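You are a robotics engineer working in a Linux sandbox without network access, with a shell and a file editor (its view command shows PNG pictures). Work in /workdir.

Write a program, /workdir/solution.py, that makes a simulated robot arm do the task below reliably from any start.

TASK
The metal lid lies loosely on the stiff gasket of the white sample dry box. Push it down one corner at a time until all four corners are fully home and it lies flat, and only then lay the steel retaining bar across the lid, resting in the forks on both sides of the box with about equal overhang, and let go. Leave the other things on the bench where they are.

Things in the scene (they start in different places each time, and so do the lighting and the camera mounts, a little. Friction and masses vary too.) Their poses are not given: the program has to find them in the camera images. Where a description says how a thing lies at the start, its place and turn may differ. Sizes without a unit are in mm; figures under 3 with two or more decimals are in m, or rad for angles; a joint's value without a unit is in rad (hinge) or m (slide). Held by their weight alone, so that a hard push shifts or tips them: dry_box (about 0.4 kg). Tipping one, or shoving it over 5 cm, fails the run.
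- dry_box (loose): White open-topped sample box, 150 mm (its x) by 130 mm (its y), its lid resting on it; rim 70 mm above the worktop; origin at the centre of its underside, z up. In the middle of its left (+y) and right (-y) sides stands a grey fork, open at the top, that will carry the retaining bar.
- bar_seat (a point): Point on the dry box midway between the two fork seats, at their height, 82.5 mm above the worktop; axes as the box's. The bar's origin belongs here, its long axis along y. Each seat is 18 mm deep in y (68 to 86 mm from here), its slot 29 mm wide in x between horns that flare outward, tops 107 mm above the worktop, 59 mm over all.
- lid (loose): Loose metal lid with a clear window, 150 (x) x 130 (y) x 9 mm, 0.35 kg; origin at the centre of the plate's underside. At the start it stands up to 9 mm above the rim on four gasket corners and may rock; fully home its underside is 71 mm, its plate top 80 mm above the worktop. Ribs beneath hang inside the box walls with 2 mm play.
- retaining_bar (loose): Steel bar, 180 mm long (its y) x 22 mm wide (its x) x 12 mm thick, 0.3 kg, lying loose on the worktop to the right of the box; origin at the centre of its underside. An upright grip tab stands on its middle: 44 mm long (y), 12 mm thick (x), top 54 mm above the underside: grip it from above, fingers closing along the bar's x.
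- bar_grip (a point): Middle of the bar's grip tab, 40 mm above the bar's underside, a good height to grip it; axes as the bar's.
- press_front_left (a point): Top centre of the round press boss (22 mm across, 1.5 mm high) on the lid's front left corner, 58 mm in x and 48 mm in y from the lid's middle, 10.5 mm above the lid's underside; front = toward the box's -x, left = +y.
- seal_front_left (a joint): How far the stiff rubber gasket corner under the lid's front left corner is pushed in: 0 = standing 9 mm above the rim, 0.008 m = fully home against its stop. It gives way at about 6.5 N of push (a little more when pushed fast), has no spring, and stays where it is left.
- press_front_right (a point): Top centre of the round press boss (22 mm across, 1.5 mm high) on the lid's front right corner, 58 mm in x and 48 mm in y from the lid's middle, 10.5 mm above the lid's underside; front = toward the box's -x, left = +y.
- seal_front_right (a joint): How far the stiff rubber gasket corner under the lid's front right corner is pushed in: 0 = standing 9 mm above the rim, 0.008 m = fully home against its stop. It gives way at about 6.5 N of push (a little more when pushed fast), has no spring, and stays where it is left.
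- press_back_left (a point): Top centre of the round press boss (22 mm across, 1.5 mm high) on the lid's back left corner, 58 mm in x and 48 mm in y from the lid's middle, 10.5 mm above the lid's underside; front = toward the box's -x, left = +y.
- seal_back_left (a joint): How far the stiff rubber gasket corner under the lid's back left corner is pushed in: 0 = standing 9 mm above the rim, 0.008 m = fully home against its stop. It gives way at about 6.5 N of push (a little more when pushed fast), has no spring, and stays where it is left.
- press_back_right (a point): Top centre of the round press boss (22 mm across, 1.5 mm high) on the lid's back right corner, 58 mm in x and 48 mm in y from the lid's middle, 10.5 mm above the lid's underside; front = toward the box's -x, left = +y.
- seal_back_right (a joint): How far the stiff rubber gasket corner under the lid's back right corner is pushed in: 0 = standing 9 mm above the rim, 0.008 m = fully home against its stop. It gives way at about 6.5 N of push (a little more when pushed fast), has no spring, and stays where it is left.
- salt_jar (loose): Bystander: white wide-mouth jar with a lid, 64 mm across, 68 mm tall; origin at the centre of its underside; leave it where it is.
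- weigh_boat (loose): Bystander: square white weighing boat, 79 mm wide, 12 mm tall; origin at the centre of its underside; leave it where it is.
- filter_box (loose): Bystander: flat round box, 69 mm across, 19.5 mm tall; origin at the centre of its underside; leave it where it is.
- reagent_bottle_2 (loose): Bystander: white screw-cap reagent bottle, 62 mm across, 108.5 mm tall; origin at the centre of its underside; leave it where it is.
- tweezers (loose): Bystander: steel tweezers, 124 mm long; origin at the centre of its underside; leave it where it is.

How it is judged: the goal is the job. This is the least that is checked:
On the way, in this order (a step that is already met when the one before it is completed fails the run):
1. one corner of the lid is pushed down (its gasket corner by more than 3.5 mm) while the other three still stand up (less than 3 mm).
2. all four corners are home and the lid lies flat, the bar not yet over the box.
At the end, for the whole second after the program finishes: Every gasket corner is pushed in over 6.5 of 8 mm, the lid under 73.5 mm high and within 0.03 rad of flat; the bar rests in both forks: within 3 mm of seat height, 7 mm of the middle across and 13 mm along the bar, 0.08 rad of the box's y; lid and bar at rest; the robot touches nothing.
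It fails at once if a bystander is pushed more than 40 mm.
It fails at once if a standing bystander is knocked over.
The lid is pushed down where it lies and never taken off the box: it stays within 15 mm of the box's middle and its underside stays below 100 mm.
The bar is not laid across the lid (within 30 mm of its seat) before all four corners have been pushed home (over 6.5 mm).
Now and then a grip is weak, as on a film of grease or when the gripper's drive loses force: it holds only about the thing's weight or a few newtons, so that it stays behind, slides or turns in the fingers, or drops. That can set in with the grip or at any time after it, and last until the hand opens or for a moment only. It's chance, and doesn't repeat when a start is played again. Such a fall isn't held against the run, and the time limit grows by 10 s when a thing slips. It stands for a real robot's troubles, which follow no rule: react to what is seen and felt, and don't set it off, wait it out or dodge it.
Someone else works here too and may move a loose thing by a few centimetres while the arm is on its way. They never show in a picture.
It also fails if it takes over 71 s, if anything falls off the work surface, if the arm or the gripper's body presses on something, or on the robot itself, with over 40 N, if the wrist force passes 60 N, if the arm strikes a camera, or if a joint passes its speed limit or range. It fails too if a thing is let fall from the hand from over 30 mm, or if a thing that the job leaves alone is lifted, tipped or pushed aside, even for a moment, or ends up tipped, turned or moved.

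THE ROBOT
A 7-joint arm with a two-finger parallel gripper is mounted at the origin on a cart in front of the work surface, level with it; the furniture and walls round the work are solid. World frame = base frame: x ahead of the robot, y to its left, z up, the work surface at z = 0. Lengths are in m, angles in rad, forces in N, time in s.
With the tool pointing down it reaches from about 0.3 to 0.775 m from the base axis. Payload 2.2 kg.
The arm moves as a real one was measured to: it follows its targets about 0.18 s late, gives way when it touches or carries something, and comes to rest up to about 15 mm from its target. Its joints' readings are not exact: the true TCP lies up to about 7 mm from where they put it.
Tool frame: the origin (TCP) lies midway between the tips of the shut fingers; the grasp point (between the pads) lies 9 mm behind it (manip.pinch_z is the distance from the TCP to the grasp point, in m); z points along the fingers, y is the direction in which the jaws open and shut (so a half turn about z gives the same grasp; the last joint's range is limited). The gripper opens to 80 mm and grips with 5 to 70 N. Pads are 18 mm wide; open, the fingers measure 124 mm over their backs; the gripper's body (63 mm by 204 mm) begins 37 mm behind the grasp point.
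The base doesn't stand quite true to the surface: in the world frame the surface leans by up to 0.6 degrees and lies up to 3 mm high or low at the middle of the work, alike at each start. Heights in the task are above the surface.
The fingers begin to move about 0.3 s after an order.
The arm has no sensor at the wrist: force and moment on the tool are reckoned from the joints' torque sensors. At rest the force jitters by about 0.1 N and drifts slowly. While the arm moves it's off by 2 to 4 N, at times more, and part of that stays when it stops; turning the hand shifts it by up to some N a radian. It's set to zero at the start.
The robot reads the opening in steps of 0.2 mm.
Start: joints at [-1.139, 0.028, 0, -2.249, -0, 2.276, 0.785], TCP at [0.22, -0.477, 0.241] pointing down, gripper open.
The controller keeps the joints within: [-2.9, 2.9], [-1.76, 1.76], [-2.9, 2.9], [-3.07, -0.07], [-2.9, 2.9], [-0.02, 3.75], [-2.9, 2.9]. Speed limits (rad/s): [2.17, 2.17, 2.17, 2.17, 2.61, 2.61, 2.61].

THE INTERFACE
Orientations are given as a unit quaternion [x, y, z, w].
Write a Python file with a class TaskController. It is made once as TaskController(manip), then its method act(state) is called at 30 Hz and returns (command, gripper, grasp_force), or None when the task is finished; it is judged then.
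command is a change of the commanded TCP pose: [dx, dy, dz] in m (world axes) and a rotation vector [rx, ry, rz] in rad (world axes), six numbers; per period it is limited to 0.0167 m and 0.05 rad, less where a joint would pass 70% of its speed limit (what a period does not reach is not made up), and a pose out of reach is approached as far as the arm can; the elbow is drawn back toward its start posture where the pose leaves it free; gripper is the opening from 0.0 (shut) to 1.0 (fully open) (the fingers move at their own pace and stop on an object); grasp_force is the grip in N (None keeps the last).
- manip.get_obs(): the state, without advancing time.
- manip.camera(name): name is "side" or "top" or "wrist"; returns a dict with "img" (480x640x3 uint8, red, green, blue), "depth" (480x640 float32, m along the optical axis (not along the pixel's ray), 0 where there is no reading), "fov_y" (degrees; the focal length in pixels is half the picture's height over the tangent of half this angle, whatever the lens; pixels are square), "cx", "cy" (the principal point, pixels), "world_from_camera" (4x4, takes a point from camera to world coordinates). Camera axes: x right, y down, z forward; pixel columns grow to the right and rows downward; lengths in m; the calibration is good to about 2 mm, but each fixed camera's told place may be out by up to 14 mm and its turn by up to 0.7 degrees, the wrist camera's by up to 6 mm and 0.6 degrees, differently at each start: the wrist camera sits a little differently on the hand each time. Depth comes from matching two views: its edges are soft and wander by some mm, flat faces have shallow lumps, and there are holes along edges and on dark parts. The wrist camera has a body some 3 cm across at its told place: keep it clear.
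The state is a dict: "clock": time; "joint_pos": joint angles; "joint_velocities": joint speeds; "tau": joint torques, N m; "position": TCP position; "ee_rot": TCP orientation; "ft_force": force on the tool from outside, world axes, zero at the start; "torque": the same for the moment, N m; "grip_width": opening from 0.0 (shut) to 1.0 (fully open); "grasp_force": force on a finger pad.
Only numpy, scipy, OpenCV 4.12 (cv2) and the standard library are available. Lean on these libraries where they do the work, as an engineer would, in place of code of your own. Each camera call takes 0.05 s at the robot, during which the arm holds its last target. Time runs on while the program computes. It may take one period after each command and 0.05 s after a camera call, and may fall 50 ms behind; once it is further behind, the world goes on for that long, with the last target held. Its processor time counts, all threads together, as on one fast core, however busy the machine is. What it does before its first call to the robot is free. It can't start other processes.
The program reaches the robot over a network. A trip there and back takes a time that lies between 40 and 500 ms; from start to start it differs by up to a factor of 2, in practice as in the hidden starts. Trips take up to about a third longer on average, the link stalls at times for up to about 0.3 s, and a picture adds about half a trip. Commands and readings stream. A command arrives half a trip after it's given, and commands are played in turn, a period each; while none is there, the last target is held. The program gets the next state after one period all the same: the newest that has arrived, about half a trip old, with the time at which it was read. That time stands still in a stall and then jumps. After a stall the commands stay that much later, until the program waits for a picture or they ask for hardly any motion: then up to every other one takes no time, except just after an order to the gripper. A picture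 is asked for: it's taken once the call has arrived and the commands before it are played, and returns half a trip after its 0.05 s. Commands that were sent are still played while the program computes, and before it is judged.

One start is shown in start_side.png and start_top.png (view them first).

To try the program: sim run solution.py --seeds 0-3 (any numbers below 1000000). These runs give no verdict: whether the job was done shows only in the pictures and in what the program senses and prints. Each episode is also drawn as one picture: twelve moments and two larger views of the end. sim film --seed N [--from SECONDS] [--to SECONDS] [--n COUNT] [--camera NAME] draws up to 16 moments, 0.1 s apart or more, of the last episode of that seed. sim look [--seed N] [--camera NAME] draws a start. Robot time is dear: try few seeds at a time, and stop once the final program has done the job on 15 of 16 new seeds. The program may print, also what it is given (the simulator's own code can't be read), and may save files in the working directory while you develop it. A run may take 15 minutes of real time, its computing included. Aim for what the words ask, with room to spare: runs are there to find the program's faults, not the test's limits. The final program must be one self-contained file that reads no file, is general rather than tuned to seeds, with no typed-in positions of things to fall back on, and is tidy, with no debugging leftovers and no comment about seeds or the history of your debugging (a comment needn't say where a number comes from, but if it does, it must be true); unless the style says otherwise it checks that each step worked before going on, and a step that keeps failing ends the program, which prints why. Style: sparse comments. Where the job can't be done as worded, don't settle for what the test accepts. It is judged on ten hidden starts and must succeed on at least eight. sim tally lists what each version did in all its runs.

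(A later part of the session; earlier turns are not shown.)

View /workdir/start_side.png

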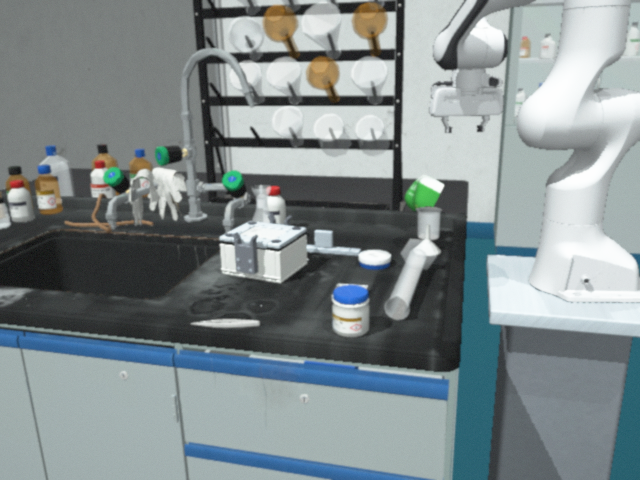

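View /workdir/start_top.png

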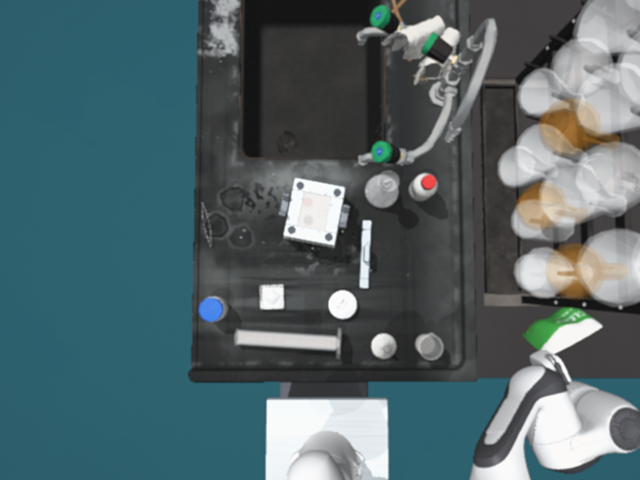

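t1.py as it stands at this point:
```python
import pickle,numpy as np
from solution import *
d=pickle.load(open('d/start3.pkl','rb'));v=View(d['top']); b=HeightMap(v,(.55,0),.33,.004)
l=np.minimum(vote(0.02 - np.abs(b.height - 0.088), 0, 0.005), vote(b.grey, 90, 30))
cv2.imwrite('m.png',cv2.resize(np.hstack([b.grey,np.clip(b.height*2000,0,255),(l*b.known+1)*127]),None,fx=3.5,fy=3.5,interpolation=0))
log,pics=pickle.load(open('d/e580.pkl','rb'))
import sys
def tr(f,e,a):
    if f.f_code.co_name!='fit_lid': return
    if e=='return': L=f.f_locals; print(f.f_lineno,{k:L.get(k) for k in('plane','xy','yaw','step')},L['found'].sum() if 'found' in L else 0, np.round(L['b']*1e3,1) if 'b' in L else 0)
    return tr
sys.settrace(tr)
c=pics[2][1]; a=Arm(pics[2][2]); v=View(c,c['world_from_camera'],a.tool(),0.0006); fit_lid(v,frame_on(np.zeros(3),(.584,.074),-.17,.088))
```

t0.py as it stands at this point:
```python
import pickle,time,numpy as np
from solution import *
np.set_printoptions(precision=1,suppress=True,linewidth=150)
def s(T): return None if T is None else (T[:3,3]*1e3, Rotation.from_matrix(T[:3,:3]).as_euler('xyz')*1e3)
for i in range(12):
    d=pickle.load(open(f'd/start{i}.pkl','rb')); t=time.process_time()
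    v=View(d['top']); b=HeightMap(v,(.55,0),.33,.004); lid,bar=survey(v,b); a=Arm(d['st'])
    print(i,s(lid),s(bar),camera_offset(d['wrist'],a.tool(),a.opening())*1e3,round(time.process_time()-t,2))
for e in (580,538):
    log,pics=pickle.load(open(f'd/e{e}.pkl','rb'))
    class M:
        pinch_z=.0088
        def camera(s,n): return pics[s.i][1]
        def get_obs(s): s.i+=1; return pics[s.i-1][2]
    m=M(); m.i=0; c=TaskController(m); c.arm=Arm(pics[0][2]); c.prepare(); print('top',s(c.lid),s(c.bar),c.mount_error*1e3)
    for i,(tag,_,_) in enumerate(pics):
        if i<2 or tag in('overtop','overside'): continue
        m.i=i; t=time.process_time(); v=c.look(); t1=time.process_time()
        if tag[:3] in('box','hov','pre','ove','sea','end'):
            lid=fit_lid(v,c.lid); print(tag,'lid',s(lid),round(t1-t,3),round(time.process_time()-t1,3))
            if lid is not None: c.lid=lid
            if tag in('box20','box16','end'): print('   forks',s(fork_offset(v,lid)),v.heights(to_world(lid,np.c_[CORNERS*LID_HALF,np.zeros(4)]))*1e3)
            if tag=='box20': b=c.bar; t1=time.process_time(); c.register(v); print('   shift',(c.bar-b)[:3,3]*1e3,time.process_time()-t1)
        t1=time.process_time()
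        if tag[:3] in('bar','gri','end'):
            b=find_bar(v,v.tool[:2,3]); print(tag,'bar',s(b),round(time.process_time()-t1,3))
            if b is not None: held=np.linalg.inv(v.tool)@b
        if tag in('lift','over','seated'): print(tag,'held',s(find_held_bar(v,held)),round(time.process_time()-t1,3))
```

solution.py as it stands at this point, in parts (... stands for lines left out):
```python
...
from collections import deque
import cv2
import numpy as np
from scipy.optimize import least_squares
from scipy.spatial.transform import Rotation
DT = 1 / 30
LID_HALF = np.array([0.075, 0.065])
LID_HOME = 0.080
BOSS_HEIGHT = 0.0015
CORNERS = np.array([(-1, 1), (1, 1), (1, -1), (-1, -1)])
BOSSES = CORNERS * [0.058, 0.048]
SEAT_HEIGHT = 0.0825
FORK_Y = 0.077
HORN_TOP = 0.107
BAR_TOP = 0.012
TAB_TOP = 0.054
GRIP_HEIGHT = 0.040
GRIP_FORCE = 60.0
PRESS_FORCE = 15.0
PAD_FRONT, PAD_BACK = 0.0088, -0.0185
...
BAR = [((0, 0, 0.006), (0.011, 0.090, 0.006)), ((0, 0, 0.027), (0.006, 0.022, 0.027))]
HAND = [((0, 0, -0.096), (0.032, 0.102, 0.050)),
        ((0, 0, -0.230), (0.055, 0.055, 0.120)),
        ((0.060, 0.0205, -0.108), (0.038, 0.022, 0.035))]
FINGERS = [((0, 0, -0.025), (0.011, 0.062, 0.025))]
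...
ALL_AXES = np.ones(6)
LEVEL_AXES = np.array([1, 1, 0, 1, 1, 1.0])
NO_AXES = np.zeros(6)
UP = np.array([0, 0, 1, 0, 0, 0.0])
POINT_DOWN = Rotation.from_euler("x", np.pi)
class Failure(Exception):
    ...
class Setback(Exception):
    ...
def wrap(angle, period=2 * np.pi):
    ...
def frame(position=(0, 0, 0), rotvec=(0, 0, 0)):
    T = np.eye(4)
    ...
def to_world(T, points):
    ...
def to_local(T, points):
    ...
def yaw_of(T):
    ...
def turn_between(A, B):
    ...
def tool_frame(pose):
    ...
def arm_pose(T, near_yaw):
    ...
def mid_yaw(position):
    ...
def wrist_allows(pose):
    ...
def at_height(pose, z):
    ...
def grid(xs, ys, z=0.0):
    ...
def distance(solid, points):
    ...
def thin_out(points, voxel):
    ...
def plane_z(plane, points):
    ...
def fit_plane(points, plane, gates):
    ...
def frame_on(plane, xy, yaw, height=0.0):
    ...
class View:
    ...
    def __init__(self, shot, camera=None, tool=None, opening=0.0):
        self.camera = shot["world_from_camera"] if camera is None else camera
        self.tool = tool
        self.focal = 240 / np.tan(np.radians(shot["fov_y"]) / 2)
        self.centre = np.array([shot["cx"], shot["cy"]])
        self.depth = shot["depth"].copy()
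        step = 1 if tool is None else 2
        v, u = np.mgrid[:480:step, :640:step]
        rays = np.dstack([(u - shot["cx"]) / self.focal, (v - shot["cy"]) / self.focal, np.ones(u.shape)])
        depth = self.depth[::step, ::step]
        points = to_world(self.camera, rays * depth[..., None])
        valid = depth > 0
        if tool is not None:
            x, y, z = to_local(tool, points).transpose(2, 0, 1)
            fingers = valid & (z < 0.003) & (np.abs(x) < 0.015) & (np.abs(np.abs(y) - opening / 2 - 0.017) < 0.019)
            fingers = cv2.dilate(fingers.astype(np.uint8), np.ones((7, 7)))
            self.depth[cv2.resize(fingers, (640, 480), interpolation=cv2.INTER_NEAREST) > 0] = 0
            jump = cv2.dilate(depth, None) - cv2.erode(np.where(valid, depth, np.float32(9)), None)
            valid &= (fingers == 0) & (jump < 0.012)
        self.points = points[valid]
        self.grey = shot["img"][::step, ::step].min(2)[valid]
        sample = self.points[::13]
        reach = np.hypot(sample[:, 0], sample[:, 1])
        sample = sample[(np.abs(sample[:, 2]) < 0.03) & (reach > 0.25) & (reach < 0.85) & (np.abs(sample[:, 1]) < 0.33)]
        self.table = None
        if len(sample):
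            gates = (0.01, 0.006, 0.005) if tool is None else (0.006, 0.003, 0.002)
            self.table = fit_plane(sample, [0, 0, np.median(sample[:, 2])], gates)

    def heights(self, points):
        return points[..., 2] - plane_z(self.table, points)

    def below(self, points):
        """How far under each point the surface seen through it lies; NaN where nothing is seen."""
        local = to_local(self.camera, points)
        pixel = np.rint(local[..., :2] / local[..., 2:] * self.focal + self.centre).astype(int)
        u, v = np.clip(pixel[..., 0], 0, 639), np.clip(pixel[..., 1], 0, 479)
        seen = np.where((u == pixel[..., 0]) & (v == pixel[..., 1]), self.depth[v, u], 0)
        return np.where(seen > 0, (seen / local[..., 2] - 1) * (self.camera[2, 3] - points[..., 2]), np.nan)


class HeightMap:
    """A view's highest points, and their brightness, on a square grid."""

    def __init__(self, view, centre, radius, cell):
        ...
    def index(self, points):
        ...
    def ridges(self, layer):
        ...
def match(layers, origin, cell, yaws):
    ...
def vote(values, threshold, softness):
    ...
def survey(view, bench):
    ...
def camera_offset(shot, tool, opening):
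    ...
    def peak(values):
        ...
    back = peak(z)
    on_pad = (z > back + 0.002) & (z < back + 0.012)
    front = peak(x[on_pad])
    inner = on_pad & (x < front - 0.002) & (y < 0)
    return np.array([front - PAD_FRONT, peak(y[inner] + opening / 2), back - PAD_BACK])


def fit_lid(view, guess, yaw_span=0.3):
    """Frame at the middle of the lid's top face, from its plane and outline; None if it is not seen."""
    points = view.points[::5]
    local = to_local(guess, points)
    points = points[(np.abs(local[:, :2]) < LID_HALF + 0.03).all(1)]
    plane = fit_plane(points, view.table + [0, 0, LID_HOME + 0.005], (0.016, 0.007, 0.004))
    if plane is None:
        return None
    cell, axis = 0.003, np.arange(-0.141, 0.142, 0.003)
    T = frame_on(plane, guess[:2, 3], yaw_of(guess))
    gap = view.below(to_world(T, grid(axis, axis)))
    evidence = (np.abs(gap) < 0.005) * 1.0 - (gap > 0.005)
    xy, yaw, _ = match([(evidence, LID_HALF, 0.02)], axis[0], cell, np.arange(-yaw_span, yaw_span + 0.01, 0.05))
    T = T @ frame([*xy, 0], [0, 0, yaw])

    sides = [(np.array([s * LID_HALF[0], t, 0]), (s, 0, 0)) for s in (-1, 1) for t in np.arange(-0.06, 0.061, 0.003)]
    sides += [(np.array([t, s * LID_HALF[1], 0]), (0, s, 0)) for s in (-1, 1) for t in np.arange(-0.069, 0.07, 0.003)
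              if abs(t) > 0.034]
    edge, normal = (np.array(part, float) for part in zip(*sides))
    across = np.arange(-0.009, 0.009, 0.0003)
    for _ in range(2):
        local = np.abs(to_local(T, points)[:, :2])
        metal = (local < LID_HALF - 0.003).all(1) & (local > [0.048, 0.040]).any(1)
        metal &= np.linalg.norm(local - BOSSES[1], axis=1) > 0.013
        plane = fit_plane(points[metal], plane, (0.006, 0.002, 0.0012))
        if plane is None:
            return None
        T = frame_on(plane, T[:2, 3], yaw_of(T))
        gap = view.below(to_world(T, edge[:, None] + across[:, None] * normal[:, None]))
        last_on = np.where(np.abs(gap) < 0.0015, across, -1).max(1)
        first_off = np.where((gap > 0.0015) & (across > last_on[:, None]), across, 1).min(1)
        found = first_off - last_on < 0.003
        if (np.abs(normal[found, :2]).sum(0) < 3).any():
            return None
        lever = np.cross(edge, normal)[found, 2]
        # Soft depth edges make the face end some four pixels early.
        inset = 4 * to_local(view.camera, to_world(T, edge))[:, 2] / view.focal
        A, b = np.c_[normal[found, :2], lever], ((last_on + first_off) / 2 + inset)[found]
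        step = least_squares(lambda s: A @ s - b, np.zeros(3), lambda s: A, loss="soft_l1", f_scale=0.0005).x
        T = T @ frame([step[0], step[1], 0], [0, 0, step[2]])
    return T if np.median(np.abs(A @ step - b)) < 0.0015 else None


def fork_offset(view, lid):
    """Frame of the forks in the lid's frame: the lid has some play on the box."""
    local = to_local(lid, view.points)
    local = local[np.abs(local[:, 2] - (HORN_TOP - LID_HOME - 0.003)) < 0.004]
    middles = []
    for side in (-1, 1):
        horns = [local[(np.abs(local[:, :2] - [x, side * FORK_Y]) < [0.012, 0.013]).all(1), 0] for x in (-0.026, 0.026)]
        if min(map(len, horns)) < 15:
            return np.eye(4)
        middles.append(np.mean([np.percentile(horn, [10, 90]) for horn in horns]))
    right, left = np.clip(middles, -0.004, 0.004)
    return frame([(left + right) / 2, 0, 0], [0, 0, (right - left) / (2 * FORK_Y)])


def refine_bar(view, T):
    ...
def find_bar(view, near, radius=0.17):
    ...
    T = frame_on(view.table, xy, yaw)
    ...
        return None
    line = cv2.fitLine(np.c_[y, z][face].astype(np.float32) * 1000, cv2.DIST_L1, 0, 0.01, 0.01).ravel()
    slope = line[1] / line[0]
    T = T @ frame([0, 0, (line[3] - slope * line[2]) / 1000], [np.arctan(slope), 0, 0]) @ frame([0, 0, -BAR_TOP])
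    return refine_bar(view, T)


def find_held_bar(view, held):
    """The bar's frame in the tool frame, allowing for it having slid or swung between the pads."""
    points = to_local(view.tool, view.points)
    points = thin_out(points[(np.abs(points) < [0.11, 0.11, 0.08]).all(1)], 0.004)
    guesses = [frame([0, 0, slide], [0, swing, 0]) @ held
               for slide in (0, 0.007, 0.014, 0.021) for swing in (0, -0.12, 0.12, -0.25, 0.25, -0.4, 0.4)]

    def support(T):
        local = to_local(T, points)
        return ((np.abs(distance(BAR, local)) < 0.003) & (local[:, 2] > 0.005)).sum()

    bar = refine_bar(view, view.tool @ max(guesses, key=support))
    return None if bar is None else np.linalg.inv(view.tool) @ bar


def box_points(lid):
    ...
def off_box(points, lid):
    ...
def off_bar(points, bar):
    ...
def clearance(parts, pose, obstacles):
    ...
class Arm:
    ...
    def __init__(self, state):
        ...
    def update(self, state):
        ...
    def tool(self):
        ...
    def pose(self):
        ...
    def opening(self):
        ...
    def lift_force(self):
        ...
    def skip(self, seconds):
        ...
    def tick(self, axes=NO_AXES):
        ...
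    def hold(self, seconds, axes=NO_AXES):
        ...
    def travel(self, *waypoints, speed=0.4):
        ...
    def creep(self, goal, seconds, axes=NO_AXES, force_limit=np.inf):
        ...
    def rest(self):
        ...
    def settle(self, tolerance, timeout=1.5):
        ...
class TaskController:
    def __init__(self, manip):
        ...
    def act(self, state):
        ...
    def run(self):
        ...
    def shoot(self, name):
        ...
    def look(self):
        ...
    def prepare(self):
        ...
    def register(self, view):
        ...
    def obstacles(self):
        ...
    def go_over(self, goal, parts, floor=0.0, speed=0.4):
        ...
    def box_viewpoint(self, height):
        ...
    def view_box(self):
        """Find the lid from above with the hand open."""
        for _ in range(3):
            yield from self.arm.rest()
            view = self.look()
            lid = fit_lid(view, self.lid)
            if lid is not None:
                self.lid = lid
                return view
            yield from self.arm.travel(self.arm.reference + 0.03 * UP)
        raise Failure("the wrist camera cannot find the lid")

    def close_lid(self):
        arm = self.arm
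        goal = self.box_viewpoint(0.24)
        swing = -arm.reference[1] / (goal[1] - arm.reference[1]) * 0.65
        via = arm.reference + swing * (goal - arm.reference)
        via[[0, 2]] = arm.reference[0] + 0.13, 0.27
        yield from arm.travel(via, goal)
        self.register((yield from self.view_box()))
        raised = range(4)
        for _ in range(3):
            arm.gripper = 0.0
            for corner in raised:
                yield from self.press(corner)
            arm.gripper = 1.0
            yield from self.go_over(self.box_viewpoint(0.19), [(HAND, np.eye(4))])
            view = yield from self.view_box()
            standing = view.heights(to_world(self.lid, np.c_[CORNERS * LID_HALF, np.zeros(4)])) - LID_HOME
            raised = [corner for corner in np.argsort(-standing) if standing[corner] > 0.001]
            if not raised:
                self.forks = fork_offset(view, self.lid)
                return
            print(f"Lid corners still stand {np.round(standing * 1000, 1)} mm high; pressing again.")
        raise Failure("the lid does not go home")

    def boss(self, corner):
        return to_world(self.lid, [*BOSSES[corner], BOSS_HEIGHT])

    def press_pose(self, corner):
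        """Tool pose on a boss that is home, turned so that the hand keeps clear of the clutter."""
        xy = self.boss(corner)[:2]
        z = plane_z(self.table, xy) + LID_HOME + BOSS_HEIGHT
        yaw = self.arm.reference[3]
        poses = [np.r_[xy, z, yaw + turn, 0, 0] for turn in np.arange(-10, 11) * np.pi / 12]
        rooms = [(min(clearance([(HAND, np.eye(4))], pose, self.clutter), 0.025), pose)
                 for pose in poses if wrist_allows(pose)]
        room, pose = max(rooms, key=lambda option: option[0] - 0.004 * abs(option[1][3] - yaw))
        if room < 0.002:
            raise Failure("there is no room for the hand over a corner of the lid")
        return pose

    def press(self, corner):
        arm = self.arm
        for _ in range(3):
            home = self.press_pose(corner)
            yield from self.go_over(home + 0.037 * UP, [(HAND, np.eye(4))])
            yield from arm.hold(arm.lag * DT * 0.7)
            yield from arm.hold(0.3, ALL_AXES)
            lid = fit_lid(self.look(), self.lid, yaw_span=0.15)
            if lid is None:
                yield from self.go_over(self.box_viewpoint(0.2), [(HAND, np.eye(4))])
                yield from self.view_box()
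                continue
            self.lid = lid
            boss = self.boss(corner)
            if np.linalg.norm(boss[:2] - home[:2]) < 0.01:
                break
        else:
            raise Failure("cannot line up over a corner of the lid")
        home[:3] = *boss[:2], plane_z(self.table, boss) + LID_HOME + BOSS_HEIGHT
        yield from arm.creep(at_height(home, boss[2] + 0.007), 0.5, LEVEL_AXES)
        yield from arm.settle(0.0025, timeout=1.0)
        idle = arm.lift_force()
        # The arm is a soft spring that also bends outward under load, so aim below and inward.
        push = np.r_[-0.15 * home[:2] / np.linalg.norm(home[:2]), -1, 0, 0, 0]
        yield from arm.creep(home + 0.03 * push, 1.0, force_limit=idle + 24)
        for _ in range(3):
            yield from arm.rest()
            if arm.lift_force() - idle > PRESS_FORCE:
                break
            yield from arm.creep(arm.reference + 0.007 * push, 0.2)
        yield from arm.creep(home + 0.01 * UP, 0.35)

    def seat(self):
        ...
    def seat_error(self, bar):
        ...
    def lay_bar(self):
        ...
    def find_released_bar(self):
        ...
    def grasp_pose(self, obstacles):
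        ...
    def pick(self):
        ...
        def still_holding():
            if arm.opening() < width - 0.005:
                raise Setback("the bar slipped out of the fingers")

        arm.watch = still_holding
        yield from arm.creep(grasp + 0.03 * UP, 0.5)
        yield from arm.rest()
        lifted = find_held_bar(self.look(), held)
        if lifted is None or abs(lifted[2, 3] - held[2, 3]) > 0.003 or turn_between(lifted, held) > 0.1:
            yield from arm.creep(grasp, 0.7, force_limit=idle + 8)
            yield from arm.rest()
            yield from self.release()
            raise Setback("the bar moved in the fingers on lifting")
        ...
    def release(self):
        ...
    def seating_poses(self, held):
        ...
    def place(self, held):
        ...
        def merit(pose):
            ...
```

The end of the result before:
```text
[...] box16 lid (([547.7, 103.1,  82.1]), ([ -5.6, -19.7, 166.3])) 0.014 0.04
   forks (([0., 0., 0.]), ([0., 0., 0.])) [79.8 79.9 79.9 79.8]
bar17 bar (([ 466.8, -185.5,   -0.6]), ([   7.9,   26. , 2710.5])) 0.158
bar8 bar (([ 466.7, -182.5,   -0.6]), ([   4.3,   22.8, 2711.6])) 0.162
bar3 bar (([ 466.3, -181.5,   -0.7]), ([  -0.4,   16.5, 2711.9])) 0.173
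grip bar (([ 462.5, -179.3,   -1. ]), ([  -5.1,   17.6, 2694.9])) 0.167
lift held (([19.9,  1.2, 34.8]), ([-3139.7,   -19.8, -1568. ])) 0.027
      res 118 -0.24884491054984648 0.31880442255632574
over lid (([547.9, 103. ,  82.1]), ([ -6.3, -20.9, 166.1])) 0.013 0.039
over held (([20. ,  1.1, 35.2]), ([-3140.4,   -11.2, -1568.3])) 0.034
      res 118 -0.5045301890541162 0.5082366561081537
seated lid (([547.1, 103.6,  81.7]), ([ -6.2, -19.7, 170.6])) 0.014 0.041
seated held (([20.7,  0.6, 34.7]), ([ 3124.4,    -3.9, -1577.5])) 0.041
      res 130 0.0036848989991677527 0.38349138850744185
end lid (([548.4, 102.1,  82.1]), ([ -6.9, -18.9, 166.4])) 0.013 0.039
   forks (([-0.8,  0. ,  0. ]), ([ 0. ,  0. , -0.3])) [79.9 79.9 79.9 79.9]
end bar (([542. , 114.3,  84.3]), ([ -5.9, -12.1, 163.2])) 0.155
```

```bash
cd /workdir; cat > t1.py <<'E'
import pickle,numpy as np,sys
from solution import *
o=[]
def tr(f,e,a):
    if f.f_code.co_name!='fit_lid': return
    if e=='return':
        L=f.f_locals; print(f.f_lineno,{k:L.get(k) for k in('plane','xy','yaw','step')},np.abs(L['normal'][L['found']]).sum(0) if 'found' in L else 0)
        o.append(cv2.resize(((L['evidence']+1)*127).astype('u1'),None,fx=4,fy=4,interpolation=0))
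    return tr
for e,g in((580,(.590,.068,-.13)),(538,(.546,.101,.17))):
  log,pics=pickle.load(open(f'd/e{e}.pkl','rb'))
  for t,c,st in pics:
    if 'hover' in t:
        a=Arm(st); v=View(c,c['world_from_camera'],a.tool(),0.0006); sys.settrace(tr); fit_lid(v,frame_on(np.zeros(3),g[:2],g[2],.088),.15); sys.settrace(None)
cv2.imwrite('m.png',np.vstack([np.hstack(o[:4]),np.hstack(o[4:])]))
log,pics=pickle.load(open(f'd/e580.pkl','rb'))
for l in log[::4]:
    if 9.5<l['clock']<14.5 or 17<l['clock']<21.5: print(round(l['clock'],2),(l['cp']*1e3).round(1),(l['position']*1e3).round(1),l['ft_force'].round(1))
E
python3 t1.py
```

View /workdir/m.png

```text
301 {'plane': array([0.02011778, 0.00200395, 0.07529936]), 'xy': array([-0.009,  0.018]), 'yaw': np.float64(0.15000000000000005), 'step': None} [ 2. 12.  0.]
301 {'plane': array([ 0.05434408, -0.0468095 ,  0.05626105]), 'xy': array([0.003, 0.027]), 'yaw': np.float64(2.7755575615628914e-17), 'step': None} [17.  0.  0.]
308 {'plane': array([-0.00088327, -0.07469922,  0.0879228 ]), 'xy': array([0.003, 0.003]), 'yaw': np.float64(-0.04999999999999999), 'step': array([ 1.15505556e-05, -1.86923638e-04,  7.90035678e-04])} [35.  3.  0.]
301 {'plane': array([-0.06153238, -0.03154958,  0.12036912]), 'xy': array([ 0.003, -0.012]), 'yaw': np.float64(-0.04999999999999999), 'step': None} [33.  0.  0.]
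301 {'plane': array([ 0.01279863, -0.06352494,  0.0938575 ]), 'xy': array([-0.006,  0.024]), 'yaw': np.float64(2.7755575615628914e-17), 'step': None} [12.  0.  0.]
301 {'plane': array([ 0.07257141, -0.00449341,  0.04786692]), 'xy': array([-0.003,  0.024]), 'yaw': np.float64(2.7755575615628914e-17), 'step': None} [25.  0.  0.]
301 {'plane': array([ 0.07164324, -0.04775153,  0.04823962]), 'xy': array([-0.003, -0.018]), 'yaw': np.float64(2.7755575615628914e-17), 'step': None} [35.  0.  0.]
301 {'plane': array([-0.02842438, -0.04025123,  0.10368832]), 'xy': array([-0.003, -0.018]), 'yaw': np.float64(2.7755575615628914e-17), 'step': None} [35.  0.  0.]
9.55 [525.2 127.3 107.4] [530.8 127.1 113.8] [ 1.8 -7.1  2. ]
9.68 [525.2 127.3 104.2] [530.6 127.  113.4] [ 2.5 -6.8  2.2]
9.82 [525.2 127.3 101. ] [529.8 126.7 112.3] [ 2.5 -5.6  1.5]
9.95 [525.2 127.3  97.8] [529.  126.6 110.3] [ 2.8 -7.1  0.4]
10.08 [525.2 127.3  94.6] [528.6 126.6 107.3] [ 2.5 -7.5 -0.2]
10.22 [525.2 127.3  91.4] [528.5 126.6 103.8] [ 2.9 -7.   0.3]
10.34 [525.2 127.3  88.2] [528.4 126.6 100.6] [ 2.2 -7.8  0.9]
10.48 [525.2 127.3  85. ] [528.3 126.6  97.1] [ 2.  -5.1 -0. ]
10.62 [525.2 127.3  81.8] [528.1 126.6  93.9] [ 1.4 -6.9  0.8]
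10.75 [525.2 127.3  78.6] [528.  126.7  90.7] [ 1.6 -7.9  1.8]
10.88 [525.2 127.3  75.4] [528.2 126.9  89.6] [-1.7 -7.3  7.9]
11.02 [525.2 127.3  72.2] [528.2 126.9  89.5] [-1.8 -7.4  8.5]
11.15 [525.2 127.3  69. ] [528.4 127.   89.5] [-1.7 -7.3  9.1]
11.28 [525.2 127.3  65.8] [528.7 127.1  89.4] [-1.5 -7.7 10.4]
11.42 [525.2 127.3  62.6] [528.9 127.4  88.7] [-1.2 -6.4 10.4]
11.55 [525.2 127.3  59.4] [529.  127.7  87.3] [-1.4 -6.9 11.9]
11.68 [525.2 127.3  56.2] [529.1 128.   85.6] [-2.2 -7.  13.2]
11.82 [525.2 127.3  53. ] [529.2 128.4  83.8] [-6.2 -7.7 16.9]
11.95 [525.2 127.3  49.8] [529.8 128.6  83.8] [-5.2 -7.4 15.1]
12.08 [525.2 127.3  46.6] [530.3 128.8  83.7] [-4.8 -7.4 17.3]
12.22 [525.2 127.3  43.4] [530.9 129.   83.6] [-4.3 -7.1 19.3]
12.35 [525.2 127.3  40.2] [531.4 129.3  83.5] [-6.7 -8.1 20.8]
12.48 [525.2 127.3  40.2] [532.  129.5  83.4] [-6.1 -7.7 22.4]
12.62 [525.2 127.3  40.2] [532.5 129.7  83.3] [-7.3 -9.1 25.4]
12.75 [525.2 127.3  40.2] [532.8 129.8  83.3] [-7.7 -8.9 25.1]
12.88 [525.2 127.3  40.2] [532.8 129.8  83.3] [-7.8 -8.8 25.6]
13.17 [525.2 127.3  42.3] [532.8 129.8  83.3] [-7.7 -9.  25.3]
13.3 [525.2 127.3  56.1] [532.8 129.8  83.3] [-7.5 -9.1 25.2]
13.43 [525.2 127.3  77.3] [532.9 129.8  83.4] [-7.3 -9.4 21.9]
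13.57 [525.2 127.3  99.3] [533.  129.8  83.9] [-3.2 -8.1 10.4]
13.7 [525.2 127.3 115.6] [532.4 129.3  85.1] [ 0.9 -7.1 -0.4]
13.82 [525.6 127.3 120. ] [531.2 128.2  91.5] [ 1.9 -5.8 -2.3]
13.97 [534.  126.1 119.6] [531.  127.5 106.1] [ 0.6 -7.3  1.9]
14.1 [550.9 123.7 118.9] [531.6 127.3 116.4] [ 0.4 -5.8  0.2]
14.23 [572.8 120.6 118. ] [534.2 125.8 119.5] [ 0.7 -6.3 -0.3]
14.37 [596.5 117.2 117. ] [544.3 123.3 122.9] [-0.6 -6.2 -0.3]
17.06 [648.  110.7 105.9] [643.6 110.8 114.6] [-0.1 -8.5 -0.7]
17.19 [648.  110.7 102.7] [642.9 110.7 112.3] [ 1.5 -6.   0.9]
17.32 [648.  110.7  99.5] [642.1 110.6 109.1] [ 0.8 -5.6 -0. ]
17.46 [648.  110.7  96.3] [641.5 110.4 105.9] [ 1.1 -7.  -0.5]
17.59 [648.  110.7  93.1] [641.  110.4 102.9] [ 0.6 -6.7 -1. ]
17.73 [648.  110.7  89.9] [641.  110.4  99.9] [ 1.4 -7.1  0.3]
17.86 [648.  110.7  86.7] [641.  110.4  96.7] [ 1.2 -7.4 -1.9]
17.99 [648.  110.7  83.5] [640.9 110.4  93.5] [ 3.8 -6.5 -0.7]
18.12 [648.  110.7  80.3] [641.  110.5  90.4] [-0.9 -8.2  4.7]
18.26 [648.  110.7  77.1] [641.  110.5  90.3] [-1.4 -8.5  4.2]
18.39 [648.  110.7  73.9] [641.  110.5  90.2] [-1.8 -8.3  5.4]
18.52 [648.  110.7  70.7] [641.  110.5  89.3] [-1.3 -7.7  6.2]
18.66 [648.  110.7  67.5] [641.3 110.6  87.8] [-2.6 -7.5  7.3]
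18.79 [648.  110.7  64.3] [641.5 110.7  85.7] [-1.2 -7.5  7.5]
18.93 [648.  110.7  61.1] [641.8 110.8  83.5] [-1.7 -6.3 12.6]
19.06 [648.  110.7  57.9] [642.  110.9  83.4] [-2.9 -7.6 12.1]
19.19 [648.  110.7  54.7] [642.  110.9  83.4] [-4.  -7.6 14.1]
19.32 [648.  110.7  51.5] [642.1 110.9  83.3] [-3.8 -7.5 15.3]
19.46 [648.  110.7  48.3] [642.5 110.9  83.2] [-3.3 -8.8 17.1]
19.59 [648.  110.7  45.9] [642.9 110.9  83.1] [-3.2 -9.  19.6]
19.73 [648.  110.7  45.9] [643.3 111.   83. ] [-2.7 -8.8 21.6]
19.86 [648.  110.7  45.9] [643.5 111.   83. ] [-3.2 -8.8 21.5]
19.99 [648.  110.7  45.9] [643.5 111.   83. ] [-3.2 -9.  21.5]
20.12 [648.  110.7  45.9] [643.5 111.   83. ] [-3.3 -8.9 21.4]
20.4 [648.  110.7  50. ] [643.5 111.   83. ] [-3.2 -8.9 21.5]
20.53 [648.  110.7  65.1] [643.6 111.   83. ] [-3.4 -9.1 21.1]
20.67 [648.  110.7  85.6] [643.9 111.   83.3] [-2.3 -9.3 14.8]
20.8 [648.  110.7 105.3] [644.4 111.1  83.8] [-0.8 -9.1  6. ]
20.93 [648.  110.7 118.1] [646.  111.3  86.3] [ 1.1 -8.2  0.3]
21.07 [647.7 109.5 119.9] [648.3 111.6  96.7] [ 3.1 -6.9 -1.1]
21.19 [646.2 100.8 119.5] [649.6 111.7 110.3] [ 0.2 -8.5  0.5]
21.33 [643.6  86.  118.7] [650.1 110.8 118.9] [ 1.8 -6.1  0.4]
21.47 [640.3  67.8 117.7] [650.9 104.4 119.5] [ 2.7 -5.5  1.7]
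```

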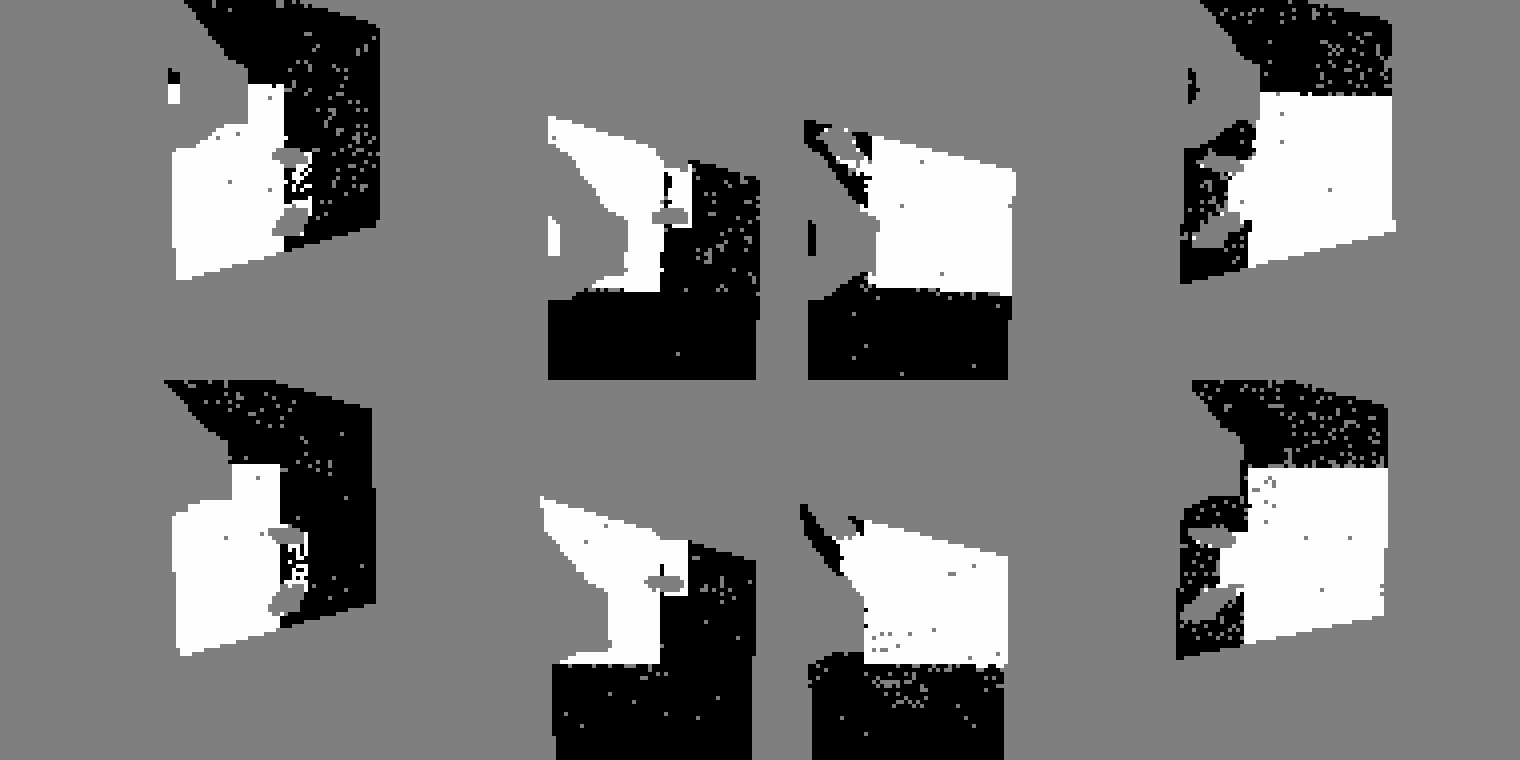

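```bash
cd /workdir; python3 - <<'E'
s=open('solution.py').read()
def rep(a,b):
    global s
    assert s.count(a)==1,a
    s=s.replace(a,b)
rep("""        self.depth = shot["depth"].copy()
""","""        self.depth = shot["depth"].copy()
        self.image = shot["img"][..., 1].copy()
""")
rep("""            self.depth[cv2.resize(fingers, (640, 480), interpolation=cv2.INTER_NEAREST) > 0] = 0
""","""            hidden = cv2.resize(fingers, (640, 480), interpolation=cv2.INTER_NEAREST) > 0
            self.depth[hidden], self.image[hidden] = 0, 255
""")
rep("""self.grey = shot["img"][::step, ::step].min(2)[valid]""","self.grey = self.image[::step, ::step][valid]")
rep('''    def below(self, points):
        """How far under each point the surface seen through it lies; NaN where nothing is seen."""
        local = to_local(self.camera, points)
        pixel = np.rint(local[..., :2] / local[..., 2:] * self.focal + self.centre).astype(int)
        u, v = np.clip(pixel[..., 0], 0, 639), np.clip(pixel[..., 1], 0, 479)
        seen = np.where((u == pixel[..., 0]) & (v == pixel[..., 1]), self.depth[v, u], 0)
        return np.where(seen > 0, (seen / local[..., 2] - 1) * (self.camera[2, 3] - points[..., 2]), np.nan)
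''','''    def sample(self, picture, points):
        local = to_local(self.camera, points)
        pixels = local[..., :2] / local[..., 2:] * self.focal + self.centre
        return cv2.remap(picture, pixels.astype(np.float32), None, cv2.INTER_NEAREST)

    def below(self, points):
        """How far under each point the surface seen through it lies; NaN where nothing is seen."""
        seen, expected = self.sample(self.depth, points), to_local(self.camera, points)[..., 2]
        return np.where(seen > 0, (seen / expected - 1) * (self.camera[2, 3] - points[..., 2]), np.nan)
''')
rep("def fit_lid(view, guess, yaw_span=0.3):","def fit_lid(view, guess):")
rep("""    xy, yaw, _ = match([(evidence, LID_HALF, 0.02)], axis[0], cell, np.arange(-yaw_span, yaw_span + 0.01, 0.05))
""","""    layers = [(evidence, LID_HALF, 0.0), (0.25 * evidence, (0.03, 0.086), 0.0)]
    xy, yaw, _ = match(layers, axis[0], cell, np.arange(-0.42, 0.43, 0.06))
""")
rep('''def fork_offset(''','''def find_boss(view, guess):
    """Top centre of the dark press boss within 15 mm of a guess, or None."""
    points = view.points[::3]
    points = points[np.hypot(*(points[:, :2] - guess[:2]).T) < 0.024]
    plane = fit_plane(points, view.table + [0, 0, LID_HOME + 0.008], (0.015, 0.005, 0.0025))
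    if plane is None:
        return None
    cell = 0.0004
    axis = np.arange(-70, 71) * cell
    T = frame_on(plane, guess, 0.0, BOSS_HEIGHT / 2)
    patch = view.sample(view.image, to_world(T, grid(axis, axis)))
    best, centre = 0.6, None
    for threshold in np.geomspace(20, 160, 14):
        dark = cv2.morphologyEx((patch < threshold).astype(np.uint8), cv2.MORPH_OPEN, np.ones((5, 5)))
        for outline in cv2.findContours(dark, cv2.RETR_LIST, cv2.CHAIN_APPROX_SIMPLE)[0]:
            (column, row), radius = cv2.minEnclosingCircle(outline)
            fill = cv2.contourArea(outline) / (np.pi * radius ** 2 + 1)
            if abs(radius * cell - 0.011) < 0.0012 and fill > best:
                best, centre = fill, [axis[0] + row * cell, axis[0] + column * cell, 0]
    return None if centre is None else to_world(T, centre)


def fork_offset(''')
rep("""            lid = fit_lid(self.look(), self.lid, yaw_span=0.15)
            if lid is None:
""","""            boss = find_boss(self.look(), self.boss(corner))
            if boss is None:
""")
rep("""            self.lid = lid
            boss = self.boss(corner)
""","""            self.lid = frame([*(boss - self.boss(corner))[:2], 0]) @ self.lid
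""")
rep("np.r_[-0.15 * home","np.r_[-0.2 * home")
open('solution.py','w').write(s)
s=open('t0.py').read()
s=s.replace("if tag[:3] in('box','hov','pre','ove','sea','end'):","if tag[:3]=='hov':\n            k=int(tag[-1]); b=find_boss(v,c.boss(k)); print(tag,None if b is None else (b-c.boss(k))*1e3,time.process_time()-t1)\n        if tag[:3] in('box','ove','sea','end'):").replace("range(12)","range(1)")
open('t0.py','w').write(s)
E
OMP_NUM_THREADS=1 OPENBLAS_NUM_THREADS=1 python3 t0.py | sed 's/array//g' | grep -E 'hov|lid'
cat > dev.py <<'E'
import sys,pickle,traceback,os,numpy as np
sys.path.insert(0,'/workdir')
import solution as S
from scipy.spatial.transform import Rotation
np.set_printoptions(precision=1,suppress=True,linewidth=170)
C=[None]
def fmt(T):
    if T is None: return 'None'
    T=np.asarray(T)
    return str(T*1e3) if T.ndim==1 else f"{T[:3,3]*1e3} {Rotation.from_matrix(T[:3,:3]).as_euler('xyz')*1e3}"
def say(*a): C[0].txt.append('%5.1f '%C[0].arm.state['clock']+' '.join(map(str,a)))
def wrapf(n):
    f=getattr(S,n)
    def g(*a,**k):
        r=f(*a,**k); say(n,fmt(r), 'd='+fmt(r-a[1]) if n=='find_boss' and r is not None else ''); return r
    setattr(S,n,g)
for n in('fit_lid','find_boss','find_bar','find_held_bar','fork_offset'): wrapf(n)
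S.print=lambda m:(print(m),say('>>',m))
class TaskController(S.TaskController):
    def __init__(s,m): super().__init__(m); s.log=[]; s.pics=[]; s.txt=[]; C[0]=s; s.id=None
    def shoot(s,n):
        c=super().shoot(n); s.pics.append((n,c,s.arm.state))
        if s.id is None: s.id='%05d'%(int(abs(c['world_from_camera'][0,3])*1e7)%100000); print('ID',s.id)
        return c
    def prepare(s): super().prepare(); say('top',fmt(s.lid),fmt(s.bar),'lag',s.arm.lag,'mount',s.mount_error*1e3)
    def register(s,v): b=s.bar; super().register(v); say('shift',(s.bar-b)[:3,3]*1e3)
    def press_pose(s,c): p=super().press_pose(c); say('press_pose',c,p*1e3,'room %.0f'%(1e3*S.clearance([(S.HAND,np.eye(4))],p,s.clutter))); return p
    def press(s,c):
        n=len(s.log); yield from super().press(c); L=s.log[n:]; F=np.array([l['ft_force'] for l in L]); P=np.array([l['position'] for l in L]); i=F[:,2].argmax()
        j=np.argmax(np.abs(P[:,2]-P[i,2]-.016)<.002); b=s.boss(c)
        say('pressed',c,'F',F[-25:].mean(0)-F[j-8:j].mean(0),'max %.1f'%F[i,2],'err before',(P[j]-b)[:2]*1e3,'at',(P[-8]-b)[:2]*1e3,'z %.1f'%((P[-12,2]-S.plane_z(s.table,b))*1e3))
    def grasp_pose(s,o): r,p=super().grasp_pose(o); say('grasp room %.0f'%(r*1e3),p*1e3,'endwise' if abs(np.cos(p[3]-S.yaw_of(s.bar)))>.7 else ''); return r,p
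    def release(s):
        say('release err',(s.arm.pose()-s.arm.reference)*1e3,'F',s.arm.state['ft_force']); yield from super().release()
    def seat_error(s,b): e=super().seat_error(b); m='seat %.2f %s'%(e,fmt(np.linalg.inv(s.seat())@b)); say(m); print(m); return e
    def act(s,st):
        try: r=super().act(st)
        except Exception: traceback.print_exc(file=sys.stdout); r=None
        a=s.arm; s.log.append(dict(st,cp=a.command[:3].copy(),cq=Rotation.from_matrix(S.tool_frame(a.command)[:3,:3]).as_quat(),ref=a.reference.copy()))
        if r is None or len(s.log)%60==0 or st['clock']>70: open(f'/workdir/d/r{s.id}.txt','w').write('\n'.join(s.txt)+'\n')
        if r is None: pickle.dump((s.log,s.pics),open(f'/workdir/d/r{s.id}.pkl','wb'))
        return r
E
cat > go.sh <<'E'
#!/bin/bash
sim run ${2:-dev.py} --seeds $1 > out.txt; grep -v -E '^    ID|printed:' out.txt | sed 's/(forces smoothed.*limit)//'
awk '/^seed .*:/&&!/drawn/{s=int($2)} /^    ID/{system("mv d/r"$2".txt d/"s".txt; mv d/r"$2".pkl d/"s".pkl")}' out.txt
E
chmod +x go.sh; ./go.sh 5; cat d/5.txt
```

```text
box20 lid (([586.2,  67. ,  89.2]), ([   0. ,  -18.2, -130.9])) 0.014 0.065
hover0 [-1.5  2.3  1.1] 0.0045166549999999805
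hover1 [ 3.5 -0.8 -0.8] 0.004112694000000028
hover2 [ 1.1 -0.1 -1.6] 0.004661210999999943
hover3 [5.4 4.8 0.5] 0.004401735000000073
box16 lid (([598.4,  70.1,  81.9]), ([  -0.7,  -15.5, -148.6])) 0.012 0.067
over lid (([598.5,  70.2,  81.9]), ([  -0.8,  -15.8, -147.9])) 0.013 0.066
seated lid (([598. ,  70.7,  81.5]), ([  -0.1,  -15.4, -148.1])) 0.012 0.068
end lid (([599.2,  69.3,  81.9]), ([  -1.9,  -16.4, -152.1])) 0.012 0.064
box20 lid (([545.9, 100.8,  89.6]), ([-10.7, -23. , 171.5])) 0.011 0.067
hover0 [-1.8  2.3  1.1] 0.00480897899999988
hover1 [-1.6  1.4 -2.7] 0.0040026680000000425
hover2 [-1.3  1.  -4.7] 0.004609754000000077
hover3 [-0.7  3.4 -3.4] 0.005169763000000049
box16 lid (([547.7, 103. ,  82.1]), ([ -5.7, -19.7, 166.8])) 0.01 0.065
over lid (([548. , 103. ,  82.1]), ([ -6.5, -20.9, 166.6])) 0.014 0.072
seated lid (([547.1, 103.6,  81.7]), ([ -6.2, -19.7, 169.8])) 0.011 0.065
end lid (([548.5, 102.1,  82.1]), ([ -6.9, -18.9, 167. ])) 0.011 0.06
seed 5: ran (59.14 s, 1.58 s of it while the program computed)
  peaks : {'wrist_N': 21.96, 'joint_speed': 0.5}
    At 37.0 s: the bar slipped out of the fingers.
    seat 42.62 [  -2.2 -241.5  -84.9] [   4.8  -17.6 3085.8]
    seat 0.76 [ 4.3 -1.4  0. ] [   -0.7   -17.3 -3138.5]
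    Done at 57.6 s: the lid is home and the bar rests in both forks.
seed 5 drawn, picture: /workdir/pics/film_19_5.png
1 run
  0.5 top [584.  74.  88.] [  0.    0.  -87.3] [ 548. -162.    0.] [   0.     0.  -174.5] lag 14 mount [4.1 0.7 2.8]
  4.8 fit_lid [586.6  65.9  89.3] [  -1.7  -18.  -131.9] 
  4.8 shift [ 6. -8.  0.]
  4.8 press_pose 0 [ 535.4  121.1   82.1 1483.5    0.     0. ] room 50
  6.9 find_boss [533.6 124.2  90.5] d=[-1.8  3.1  0.8]
 10.1 pressed 0 F [-3.9 -1.2 20.5] max 22.8 err before [ 0.6 -0.6] at [-0.5  0.1] z 82.1
 10.1 press_pose 1 [ 648.6  109.    84.9 1483.5    0.     0. ] room 50
 11.9 find_boss [649.4 107.6  91. ] d=[ 0.8 -1.4 -0.7]
 15.8 pressed 1 F [-7.  -2.  18.4] max 20.8 err before [-115.6   15. ] at [2.2 1.1] z 81.0
 15.8 press_pose 2 [ 636.8   12.4   83.8 1483.5    0.     0. ] room 50
 17.6 find_boss [636.8  13.1  90.1] d=[ 0.   0.7 -1.8]
 21.6 pressed 2 F [-4.6 -1.2 21.1] max 21.8 err before [18.7 96. ] at [-1.7 -0.2] z 81.1
 21.6 press_pose 3 [ 521.8   28.4   81.  1483.5    0.     0. ] room 50
 23.4 find_boss [524.2  28.9  90. ] d=[2.4 0.5 0.2]
 26.7 pressed 3 F [-5.7 -1.3 18.3] max 18.5 err before [113.5 -15.6] at [-1.2 -0.2] z 80.5
 28.6 fit_lid [591.6  68.1  81.7] [  -2.2  -15.6 -117.7] 
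 28.6 fork_offset [0.5 0.  0. ] [ 0.   0.  -2.5] 
 28.6 grasp room 14 [ 554.  -170.    31.2 1396.3   -0.    -0. ] 
 30.7 find_bar [ 554.4 -169.6   -0.3] [   7.2   30.2 2976.8] 
 30.7 grasp room 16 [ 553.5 -169.2   30.8 1405.9  -12.1  -28.6] 
 32.8 find_bar [ 554.1 -166.3   -0.2] [   1.2   18.2 2981.1] 
 32.8 grasp room 15 [ 553.5 -166.1   31.  1410.3   -4.1  -17.8] 
 37.0 >> At 37.0 s: the bar slipped out of the fingers.
 38.5 find_bar [ 562.2 -171.8   -0.2] [   6.2   -1.9 2965.5] 
 38.5 seat 42.62 [  -2.2 -241.5  -84.9] [   4.8  -17.6 3085.8]
 38.5 grasp room 50 [ 562.3 -171.6   31.  2965.5   -5.7    3. ] endwise
 39.2 find_bar [ 561.9 -171.7   -0.2] [   6.7   -0.3 2962.2] 
 39.2 grasp room 44 [ 562.  -171.5   31.  2962.2   -6.5    1.4] endwise
 42.8 find_bar [ 561.2 -168.2   -0.5] [   7.5   10.8 2976. ] 
 42.8 grasp room 48 [ 561.  -167.9   30.7 2976.    -9.2   -9.4] endwise
 46.9 find_held_bar [-0.6  1.7 32.2] [3131.    -5.7    4.9] 
 49.7 fit_lid [590.3  68.7  81.6] [  -2.6  -15.4 -117.8] 
 49.7 find_held_bar [-0.7  1.4 32.3] [3132.    -8.8    6.4] 
 50.8 fit_lid [590.1  69.   81.6] [  -1.8  -17.  -118.3] 
 50.8 find_held_bar [-0.7  0.2 32.5] [3132.5  -12.3    7. ] 
 52.7 release err [ 3.2 -0.8 11.8  3.5 -6.8 -3.6] F [ 2.8 -6.7  2.5]
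 54.6 find_bar None 
 57.6 find_bar [597.6  64.1  84.2] [   4.2   -1.1 3022.9] 
 57.6 fit_lid [593.   66.1  81.6] [  -4.8  -16.2 -119.2] 
 57.6 seat 0.76 [ 4.3 -1.4  0. ] [   -0.7   -17.3 -3138.5]
 57.6 >> Done at 57.6 s: the lid is home and the bar rests in both forks.
```

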